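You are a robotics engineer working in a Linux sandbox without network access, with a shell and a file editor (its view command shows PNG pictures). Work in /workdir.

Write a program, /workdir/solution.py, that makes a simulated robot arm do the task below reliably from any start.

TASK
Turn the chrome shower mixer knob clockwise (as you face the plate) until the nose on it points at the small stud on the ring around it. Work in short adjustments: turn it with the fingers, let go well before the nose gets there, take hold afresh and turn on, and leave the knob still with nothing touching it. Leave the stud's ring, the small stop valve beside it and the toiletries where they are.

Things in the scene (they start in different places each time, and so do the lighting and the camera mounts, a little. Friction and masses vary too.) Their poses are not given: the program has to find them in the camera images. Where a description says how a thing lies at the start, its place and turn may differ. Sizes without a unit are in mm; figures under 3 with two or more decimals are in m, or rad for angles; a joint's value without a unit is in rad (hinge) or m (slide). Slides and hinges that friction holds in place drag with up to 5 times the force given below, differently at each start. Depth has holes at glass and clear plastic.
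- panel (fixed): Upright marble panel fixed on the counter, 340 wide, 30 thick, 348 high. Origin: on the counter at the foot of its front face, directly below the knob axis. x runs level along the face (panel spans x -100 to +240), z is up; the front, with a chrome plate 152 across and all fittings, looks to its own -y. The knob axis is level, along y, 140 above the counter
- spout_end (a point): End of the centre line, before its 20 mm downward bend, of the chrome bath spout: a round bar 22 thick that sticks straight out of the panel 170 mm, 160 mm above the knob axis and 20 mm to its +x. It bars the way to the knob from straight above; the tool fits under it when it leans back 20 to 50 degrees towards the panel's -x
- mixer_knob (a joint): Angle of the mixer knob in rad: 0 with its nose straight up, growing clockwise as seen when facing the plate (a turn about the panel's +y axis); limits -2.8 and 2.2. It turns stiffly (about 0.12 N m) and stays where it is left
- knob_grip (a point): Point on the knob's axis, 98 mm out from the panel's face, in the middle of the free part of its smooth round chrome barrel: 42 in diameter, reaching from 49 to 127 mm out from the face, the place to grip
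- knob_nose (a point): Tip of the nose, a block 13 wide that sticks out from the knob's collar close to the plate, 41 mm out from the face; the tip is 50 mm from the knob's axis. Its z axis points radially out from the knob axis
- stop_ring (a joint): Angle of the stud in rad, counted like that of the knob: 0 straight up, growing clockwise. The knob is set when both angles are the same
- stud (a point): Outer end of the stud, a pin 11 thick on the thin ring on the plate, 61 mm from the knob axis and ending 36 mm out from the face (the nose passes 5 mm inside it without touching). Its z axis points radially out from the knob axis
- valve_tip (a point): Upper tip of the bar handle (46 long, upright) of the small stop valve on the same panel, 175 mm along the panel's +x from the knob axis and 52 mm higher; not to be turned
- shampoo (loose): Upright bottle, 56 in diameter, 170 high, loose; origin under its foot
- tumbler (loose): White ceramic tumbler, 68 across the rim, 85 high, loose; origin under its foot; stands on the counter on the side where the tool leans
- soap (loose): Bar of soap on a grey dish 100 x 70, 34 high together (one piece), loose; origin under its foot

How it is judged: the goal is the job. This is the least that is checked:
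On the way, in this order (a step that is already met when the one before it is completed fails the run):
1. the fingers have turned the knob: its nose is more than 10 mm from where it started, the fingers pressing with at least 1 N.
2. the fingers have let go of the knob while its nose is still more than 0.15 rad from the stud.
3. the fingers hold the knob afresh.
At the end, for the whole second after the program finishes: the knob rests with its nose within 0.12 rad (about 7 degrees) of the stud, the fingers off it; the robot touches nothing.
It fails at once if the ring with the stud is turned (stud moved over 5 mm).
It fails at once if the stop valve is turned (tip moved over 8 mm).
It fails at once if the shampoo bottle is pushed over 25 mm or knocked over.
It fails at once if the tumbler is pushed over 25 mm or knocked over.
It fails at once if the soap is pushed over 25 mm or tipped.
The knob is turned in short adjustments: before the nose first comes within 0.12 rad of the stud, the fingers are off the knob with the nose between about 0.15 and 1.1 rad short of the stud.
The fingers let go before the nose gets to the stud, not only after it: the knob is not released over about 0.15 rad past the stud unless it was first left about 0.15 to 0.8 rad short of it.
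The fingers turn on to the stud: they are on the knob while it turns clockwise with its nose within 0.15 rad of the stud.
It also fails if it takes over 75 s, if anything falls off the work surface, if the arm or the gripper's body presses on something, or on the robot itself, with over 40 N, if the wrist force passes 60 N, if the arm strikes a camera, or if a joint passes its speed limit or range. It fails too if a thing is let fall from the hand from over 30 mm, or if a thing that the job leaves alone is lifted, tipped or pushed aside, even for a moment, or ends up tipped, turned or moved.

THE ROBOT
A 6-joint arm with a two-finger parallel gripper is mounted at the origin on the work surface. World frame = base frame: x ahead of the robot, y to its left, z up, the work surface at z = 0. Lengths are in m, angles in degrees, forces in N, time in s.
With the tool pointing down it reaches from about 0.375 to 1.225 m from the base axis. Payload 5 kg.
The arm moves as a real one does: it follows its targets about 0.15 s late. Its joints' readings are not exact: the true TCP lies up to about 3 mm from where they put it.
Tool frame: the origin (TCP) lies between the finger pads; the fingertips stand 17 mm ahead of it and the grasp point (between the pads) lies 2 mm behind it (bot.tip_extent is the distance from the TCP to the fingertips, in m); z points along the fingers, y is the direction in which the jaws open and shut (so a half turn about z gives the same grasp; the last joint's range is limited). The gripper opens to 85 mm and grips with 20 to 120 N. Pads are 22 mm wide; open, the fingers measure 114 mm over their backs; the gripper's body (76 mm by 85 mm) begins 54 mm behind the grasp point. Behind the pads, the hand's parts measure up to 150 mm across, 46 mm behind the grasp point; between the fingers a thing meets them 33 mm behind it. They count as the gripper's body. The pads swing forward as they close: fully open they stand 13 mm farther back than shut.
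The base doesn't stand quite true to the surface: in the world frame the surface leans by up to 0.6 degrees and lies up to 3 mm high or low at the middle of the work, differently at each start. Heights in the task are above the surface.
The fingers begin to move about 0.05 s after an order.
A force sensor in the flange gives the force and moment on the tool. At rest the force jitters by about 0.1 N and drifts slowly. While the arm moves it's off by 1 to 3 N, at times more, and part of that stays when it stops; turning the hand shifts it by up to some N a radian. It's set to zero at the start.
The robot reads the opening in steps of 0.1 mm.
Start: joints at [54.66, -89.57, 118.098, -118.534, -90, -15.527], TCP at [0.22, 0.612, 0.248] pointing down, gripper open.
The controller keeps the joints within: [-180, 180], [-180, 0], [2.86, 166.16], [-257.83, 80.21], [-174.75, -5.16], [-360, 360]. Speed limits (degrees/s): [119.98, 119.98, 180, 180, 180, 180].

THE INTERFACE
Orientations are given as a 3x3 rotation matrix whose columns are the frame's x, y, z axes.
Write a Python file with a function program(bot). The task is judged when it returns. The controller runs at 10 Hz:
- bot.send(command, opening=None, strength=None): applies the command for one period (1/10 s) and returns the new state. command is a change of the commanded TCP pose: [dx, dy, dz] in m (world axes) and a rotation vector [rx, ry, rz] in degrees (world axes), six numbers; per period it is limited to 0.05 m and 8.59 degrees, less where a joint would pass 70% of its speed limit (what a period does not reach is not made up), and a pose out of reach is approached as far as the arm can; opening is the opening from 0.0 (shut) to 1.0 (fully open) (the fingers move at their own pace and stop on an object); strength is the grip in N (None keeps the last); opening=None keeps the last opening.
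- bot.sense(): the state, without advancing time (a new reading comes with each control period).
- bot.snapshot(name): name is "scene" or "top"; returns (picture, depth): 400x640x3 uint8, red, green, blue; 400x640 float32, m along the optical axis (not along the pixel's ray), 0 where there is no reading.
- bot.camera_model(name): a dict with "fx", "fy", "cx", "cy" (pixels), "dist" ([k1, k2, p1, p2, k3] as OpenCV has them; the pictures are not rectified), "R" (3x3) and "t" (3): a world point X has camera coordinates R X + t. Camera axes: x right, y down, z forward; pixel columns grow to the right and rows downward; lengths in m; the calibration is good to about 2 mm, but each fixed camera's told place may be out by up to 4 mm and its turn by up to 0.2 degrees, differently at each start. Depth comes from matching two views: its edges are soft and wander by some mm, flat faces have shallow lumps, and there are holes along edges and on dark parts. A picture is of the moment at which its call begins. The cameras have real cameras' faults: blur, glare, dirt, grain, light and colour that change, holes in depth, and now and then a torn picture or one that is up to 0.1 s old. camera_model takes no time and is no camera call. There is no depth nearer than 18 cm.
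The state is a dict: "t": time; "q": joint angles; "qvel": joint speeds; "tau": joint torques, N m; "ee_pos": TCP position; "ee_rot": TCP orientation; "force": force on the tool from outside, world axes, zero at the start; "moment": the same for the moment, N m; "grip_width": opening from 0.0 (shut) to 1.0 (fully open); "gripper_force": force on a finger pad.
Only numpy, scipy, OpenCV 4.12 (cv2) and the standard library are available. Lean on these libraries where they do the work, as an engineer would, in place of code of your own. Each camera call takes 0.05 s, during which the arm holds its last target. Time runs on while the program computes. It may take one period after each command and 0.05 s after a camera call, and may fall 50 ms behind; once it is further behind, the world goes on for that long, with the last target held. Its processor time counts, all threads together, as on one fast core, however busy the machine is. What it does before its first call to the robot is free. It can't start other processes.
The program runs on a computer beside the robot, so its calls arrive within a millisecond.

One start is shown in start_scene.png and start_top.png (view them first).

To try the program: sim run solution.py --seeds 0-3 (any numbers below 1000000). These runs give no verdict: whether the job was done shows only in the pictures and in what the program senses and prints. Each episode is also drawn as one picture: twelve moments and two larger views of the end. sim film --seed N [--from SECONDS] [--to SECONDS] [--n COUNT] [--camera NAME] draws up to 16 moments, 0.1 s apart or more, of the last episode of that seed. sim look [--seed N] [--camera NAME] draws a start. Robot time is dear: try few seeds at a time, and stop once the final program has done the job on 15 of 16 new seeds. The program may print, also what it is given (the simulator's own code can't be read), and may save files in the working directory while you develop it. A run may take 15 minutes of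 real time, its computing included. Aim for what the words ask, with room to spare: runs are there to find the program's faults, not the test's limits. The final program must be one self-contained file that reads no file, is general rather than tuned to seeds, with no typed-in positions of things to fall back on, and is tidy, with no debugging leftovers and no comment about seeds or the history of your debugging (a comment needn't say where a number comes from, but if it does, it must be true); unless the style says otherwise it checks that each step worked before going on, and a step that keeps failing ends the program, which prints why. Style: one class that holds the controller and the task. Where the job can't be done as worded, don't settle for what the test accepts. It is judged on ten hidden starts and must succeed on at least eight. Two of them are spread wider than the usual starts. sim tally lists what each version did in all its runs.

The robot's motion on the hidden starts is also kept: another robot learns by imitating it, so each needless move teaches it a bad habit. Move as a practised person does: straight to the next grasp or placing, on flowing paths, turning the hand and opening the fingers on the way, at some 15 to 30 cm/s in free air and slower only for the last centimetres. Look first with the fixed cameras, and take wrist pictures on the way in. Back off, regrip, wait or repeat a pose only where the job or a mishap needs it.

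View /workdir/start_scene.png

View /workdir/start_top.png

```bash
cd /workdir; ls -la; sim --help; sim run --help; sim look --help; sim film --help; python3 -c "import cv2,scipy,numpy;print(cv2.__version__,scipy.__version__,numpy.__version__)"; nproc; python3 -c "import matplotlib"
```

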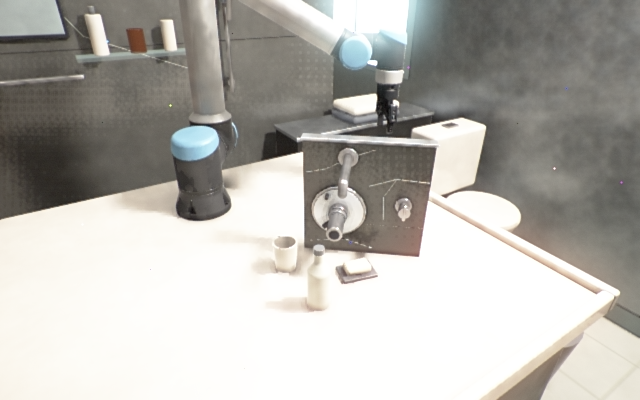

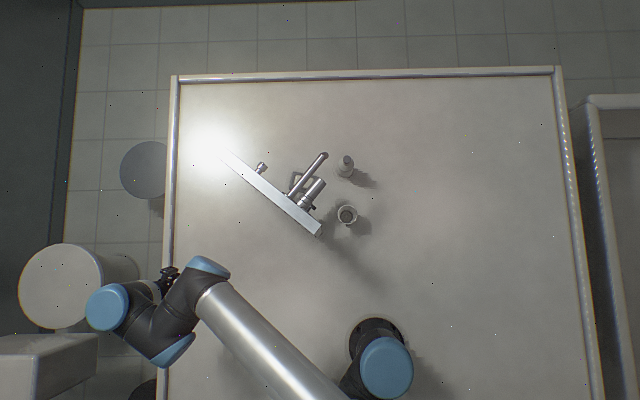

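```text
total 588
drwxr-xr-x  3 agent agent   4096 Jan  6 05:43 .
drwxr-xr-x 23 root  root    4096 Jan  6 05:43 ..
drwxr-xr-x  2 agent agent   4096 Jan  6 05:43 pics
-rw-r--r--  1 agent agent 234881 Jan  1  1970 start_scene.png
-rw-r--r--  1 agent agent 350057 Jan  1  1970 start_top.png
usage: sim [-h] {run,look,film,tally} ...

positional arguments:
  {run,look,film,tally}

options:
  -h, --help            show this help message and exit
usage: sim run [-h] [--seeds SEEDS] [--film] program

positional arguments:
  program

options:
  -h, --help     show this help message and exit
  --seeds SEEDS
  --film
usage: sim look [-h] [--seed SEED] [--camera CAMERA]

options:
  -h, --help       show this help message and exit
  --seed SEED
  --camera CAMERA
usage: sim film [-h] [--seed SEED] [--from START] [--to STOP] [--n N]
                [--camera CAMERA]

options:
  -h, --help       show this help message and exit
  --seed SEED
  --from START
  --to STOP
  --n N
  --camera CAMERA
4.12.0 1.16.1 2.3.5
4
Traceback (most recent call last):
  File "<string>", line 1, in <module>
    import matplotlib
ModuleNotFoundError: No module named 'matplotlib'
```

```bash
cd /workdir; mkdir -p data; cat > cap.py <<'E'
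import numpy as np, pickle, glob
def program(bot):
    d={'state':bot.sense(),'tip':bot.tip_extent}
    for n in ('scene','top'):
        d[n+'_cam']=bot.camera_model(n)
        d[n]=[bot.snapshot(n) for _ in range(6)]
    k=len(glob.glob('/workdir/data/*.pkl'))
    pickle.dump(d,open('/workdir/data/c%d.pkl'%k,'wb'))
    print(k,d['state'],d['scene_cam'],d['top_cam'],d['tip'])
E
time sim run cap.py --seeds 0-1; ls data pics
```

```text
seed 0: ran (1.9 s)
  peaks (forces smoothed over 0.04 s; joint_speed as a share of its limit): {'wrist_N': 0.02, 'joint_speed': 0.0}
  printed:
    0 {'t': 0.0, 'q': array([  54.65970834,  -89.5707391 ,  118.09893896, -118.53333616,
            -90.00021698,  -15.52836188]), 'qvel': array([ 0.03473488, -0.0156282 , -0.04832118, -0.04609137,  0.0119813 ,
           -0.00669722]), 'tau': array([ 9.67967854e-03, -4.25796690e+01, -4.14192738e+01, -4.12194946e+00,
           -1.15502009e-02,  6.75898508e-03]), 'ee_pos': array([0.22032797, 0.61152857, 0.24833896]), 'ee_rot': array([[ 3.38933815e-01,  9.40810218e-01,  5.49428342e-05],
           [ 9.40810216e-01, -3.38933818e-01,  7.09359573e-05],
           [ 8.53592580e-05,  2.76481851e-05, -9.99999996e-01]]), 'force': array([0., 0., 0.]), 'moment': array([-6.77474545e-05, -9.53228328e-04,  5.76617729e-04]), 'gripper_force': 0.0, 'grip_width': 1.0003278688524588} {'fx': 391.46, 'fy': 391.02, 'cx': 321.97, 'cy': 201.88, 'dist': array([-0.05175,  0.06278,  0.00049,  0.00097, -0.02126]), 'R': array([[ 0.54720097,  0.8369422 ,  0.0099423 ],
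           [ 0.40726283, -0.25585733, -0.87674056],
           [-0.73123737,  0.48380242, -0.48086083]]), 't': array([-4.00850997e-01, -5.85881634e-04,  1.39230841e+00])} {'fx': 366.18, 'fy': 366.23, 'cx': 321.49, 'cy': 195.12, 'dist': array([-0.03299,  0.0374 ,  0.00034, -0.00014, -0.01302]), 'R': array([[ 0.01234867, -0.99991214, -0.00481972],
           [-0.98523585, -0.01134401, -0.17082631],
           [ 0.17075663,  0.00685804, -0.98528937]]), 't': array([0.15601336, 0.52229217, 1.25492395])} 0.017
seed 1: ran (1.9 s)
  peaks (forces smoothed over 0.04 s; joint_speed as a share of its limit): {'wrist_N': 0.03, 'joint_speed': 0.0}
  printed:
    1 {'t': 0.0, 'q': array([  54.66026973,  -89.570221  ,  118.09815687, -118.53389909,
            -90.00004846,  -15.52687794]), 'qvel': array([-0.01437802,  0.00118252, -0.04304501,  0.00461578,  0.08323755,
            0.05867843]), 'tau': array([-4.43194596e-01, -4.18763526e+01, -4.16258309e+01, -4.13919789e+00,
            7.21897821e-04,  1.59637587e-02]), 'ee_pos': array([0.22032754, 0.61153995, 0.24834296]), 'ee_rot': array([[ 3.38948963e-01,  9.40804760e-01,  6.08910888e-05],
           [ 9.40804757e-01, -3.38948967e-01,  8.44109534e-05],
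           [ 1.00053198e-04,  2.86756208e-05, -9.99999995e-01]]), 'force': array([0., 0., 0.]), 'moment': array([0.01104846, 0.00736521, 0.00416318]), 'gripper_force': 0.0, 'grip_width': 1.0003278688524588} {'fx': 391.46, 'fy': 391.02, 'cx': 321.97, 'cy': 201.88, 'dist': array([-0.05175,  0.06278,  0.00049,  0.00097, -0.02126]), 'R': array([[ 0.56070269,  0.82770738, -0.02264949],
           [ 0.40788986, -0.29990932, -0.86236898],
           [-0.72058196,  0.47429411, -0.50577341]]), 't': array([-0.41261442, -0.01687462,  1.37138414])} {'fx': 366.18, 'fy': 366.23, 'cx': 321.49, 'cy': 195.12, 'dist': array([-0.03299,  0.0374 ,  0.00034, -0.00014, -0.01302]), 'R': array([[ 0.0142964 , -0.99949041,  0.02853988],
           [-0.98571383, -0.01887842, -0.16736744],
           [ 0.16782094, -0.0257394 , -0.98548141]]), 't': array([0.13945191, 0.52881811, 1.2422213 ])} 0.017
2 run
data:
c0.pkl
c1.pkl

pics:

real	0m6.810s
user	0m0.023s
sys	0m0.004s
```

```bash
cd /workdir; sim run cap.py --seeds 2-15 | grep -c ran; ls data; cat > v.py <<'E'
import pickle,cv2,numpy as np
for nm in ('scene','top'):
    ims=[pickle.load(open(f'data/c{k}.pkl','rb'))[nm][0][0][...,::-1] for k in range(16)]
    for h in range(2):
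        cv2.imwrite(f'pics/{nm}{h}.png',np.vstack([np.hstack(ims[h*8+i*3:h*8+i*3+3]) if i<2 else np.hstack(ims[h*8+6:h*8+8]+[ims[0]*0]) for i in range(3)]))
E
python3 v.py
```

View /workdir/pics/scene0.png

View /workdir/pics/top0.png

```text
14
c0.pkl
c1.pkl
c10.pkl
c11.pkl
c12.pkl
c13.pkl
c14.pkl
c15.pkl
c2.pkl
c3.pkl
c4.pkl
c5.pkl
c6.pkl
c7.pkl
c8.pkl
c9.pkl
```

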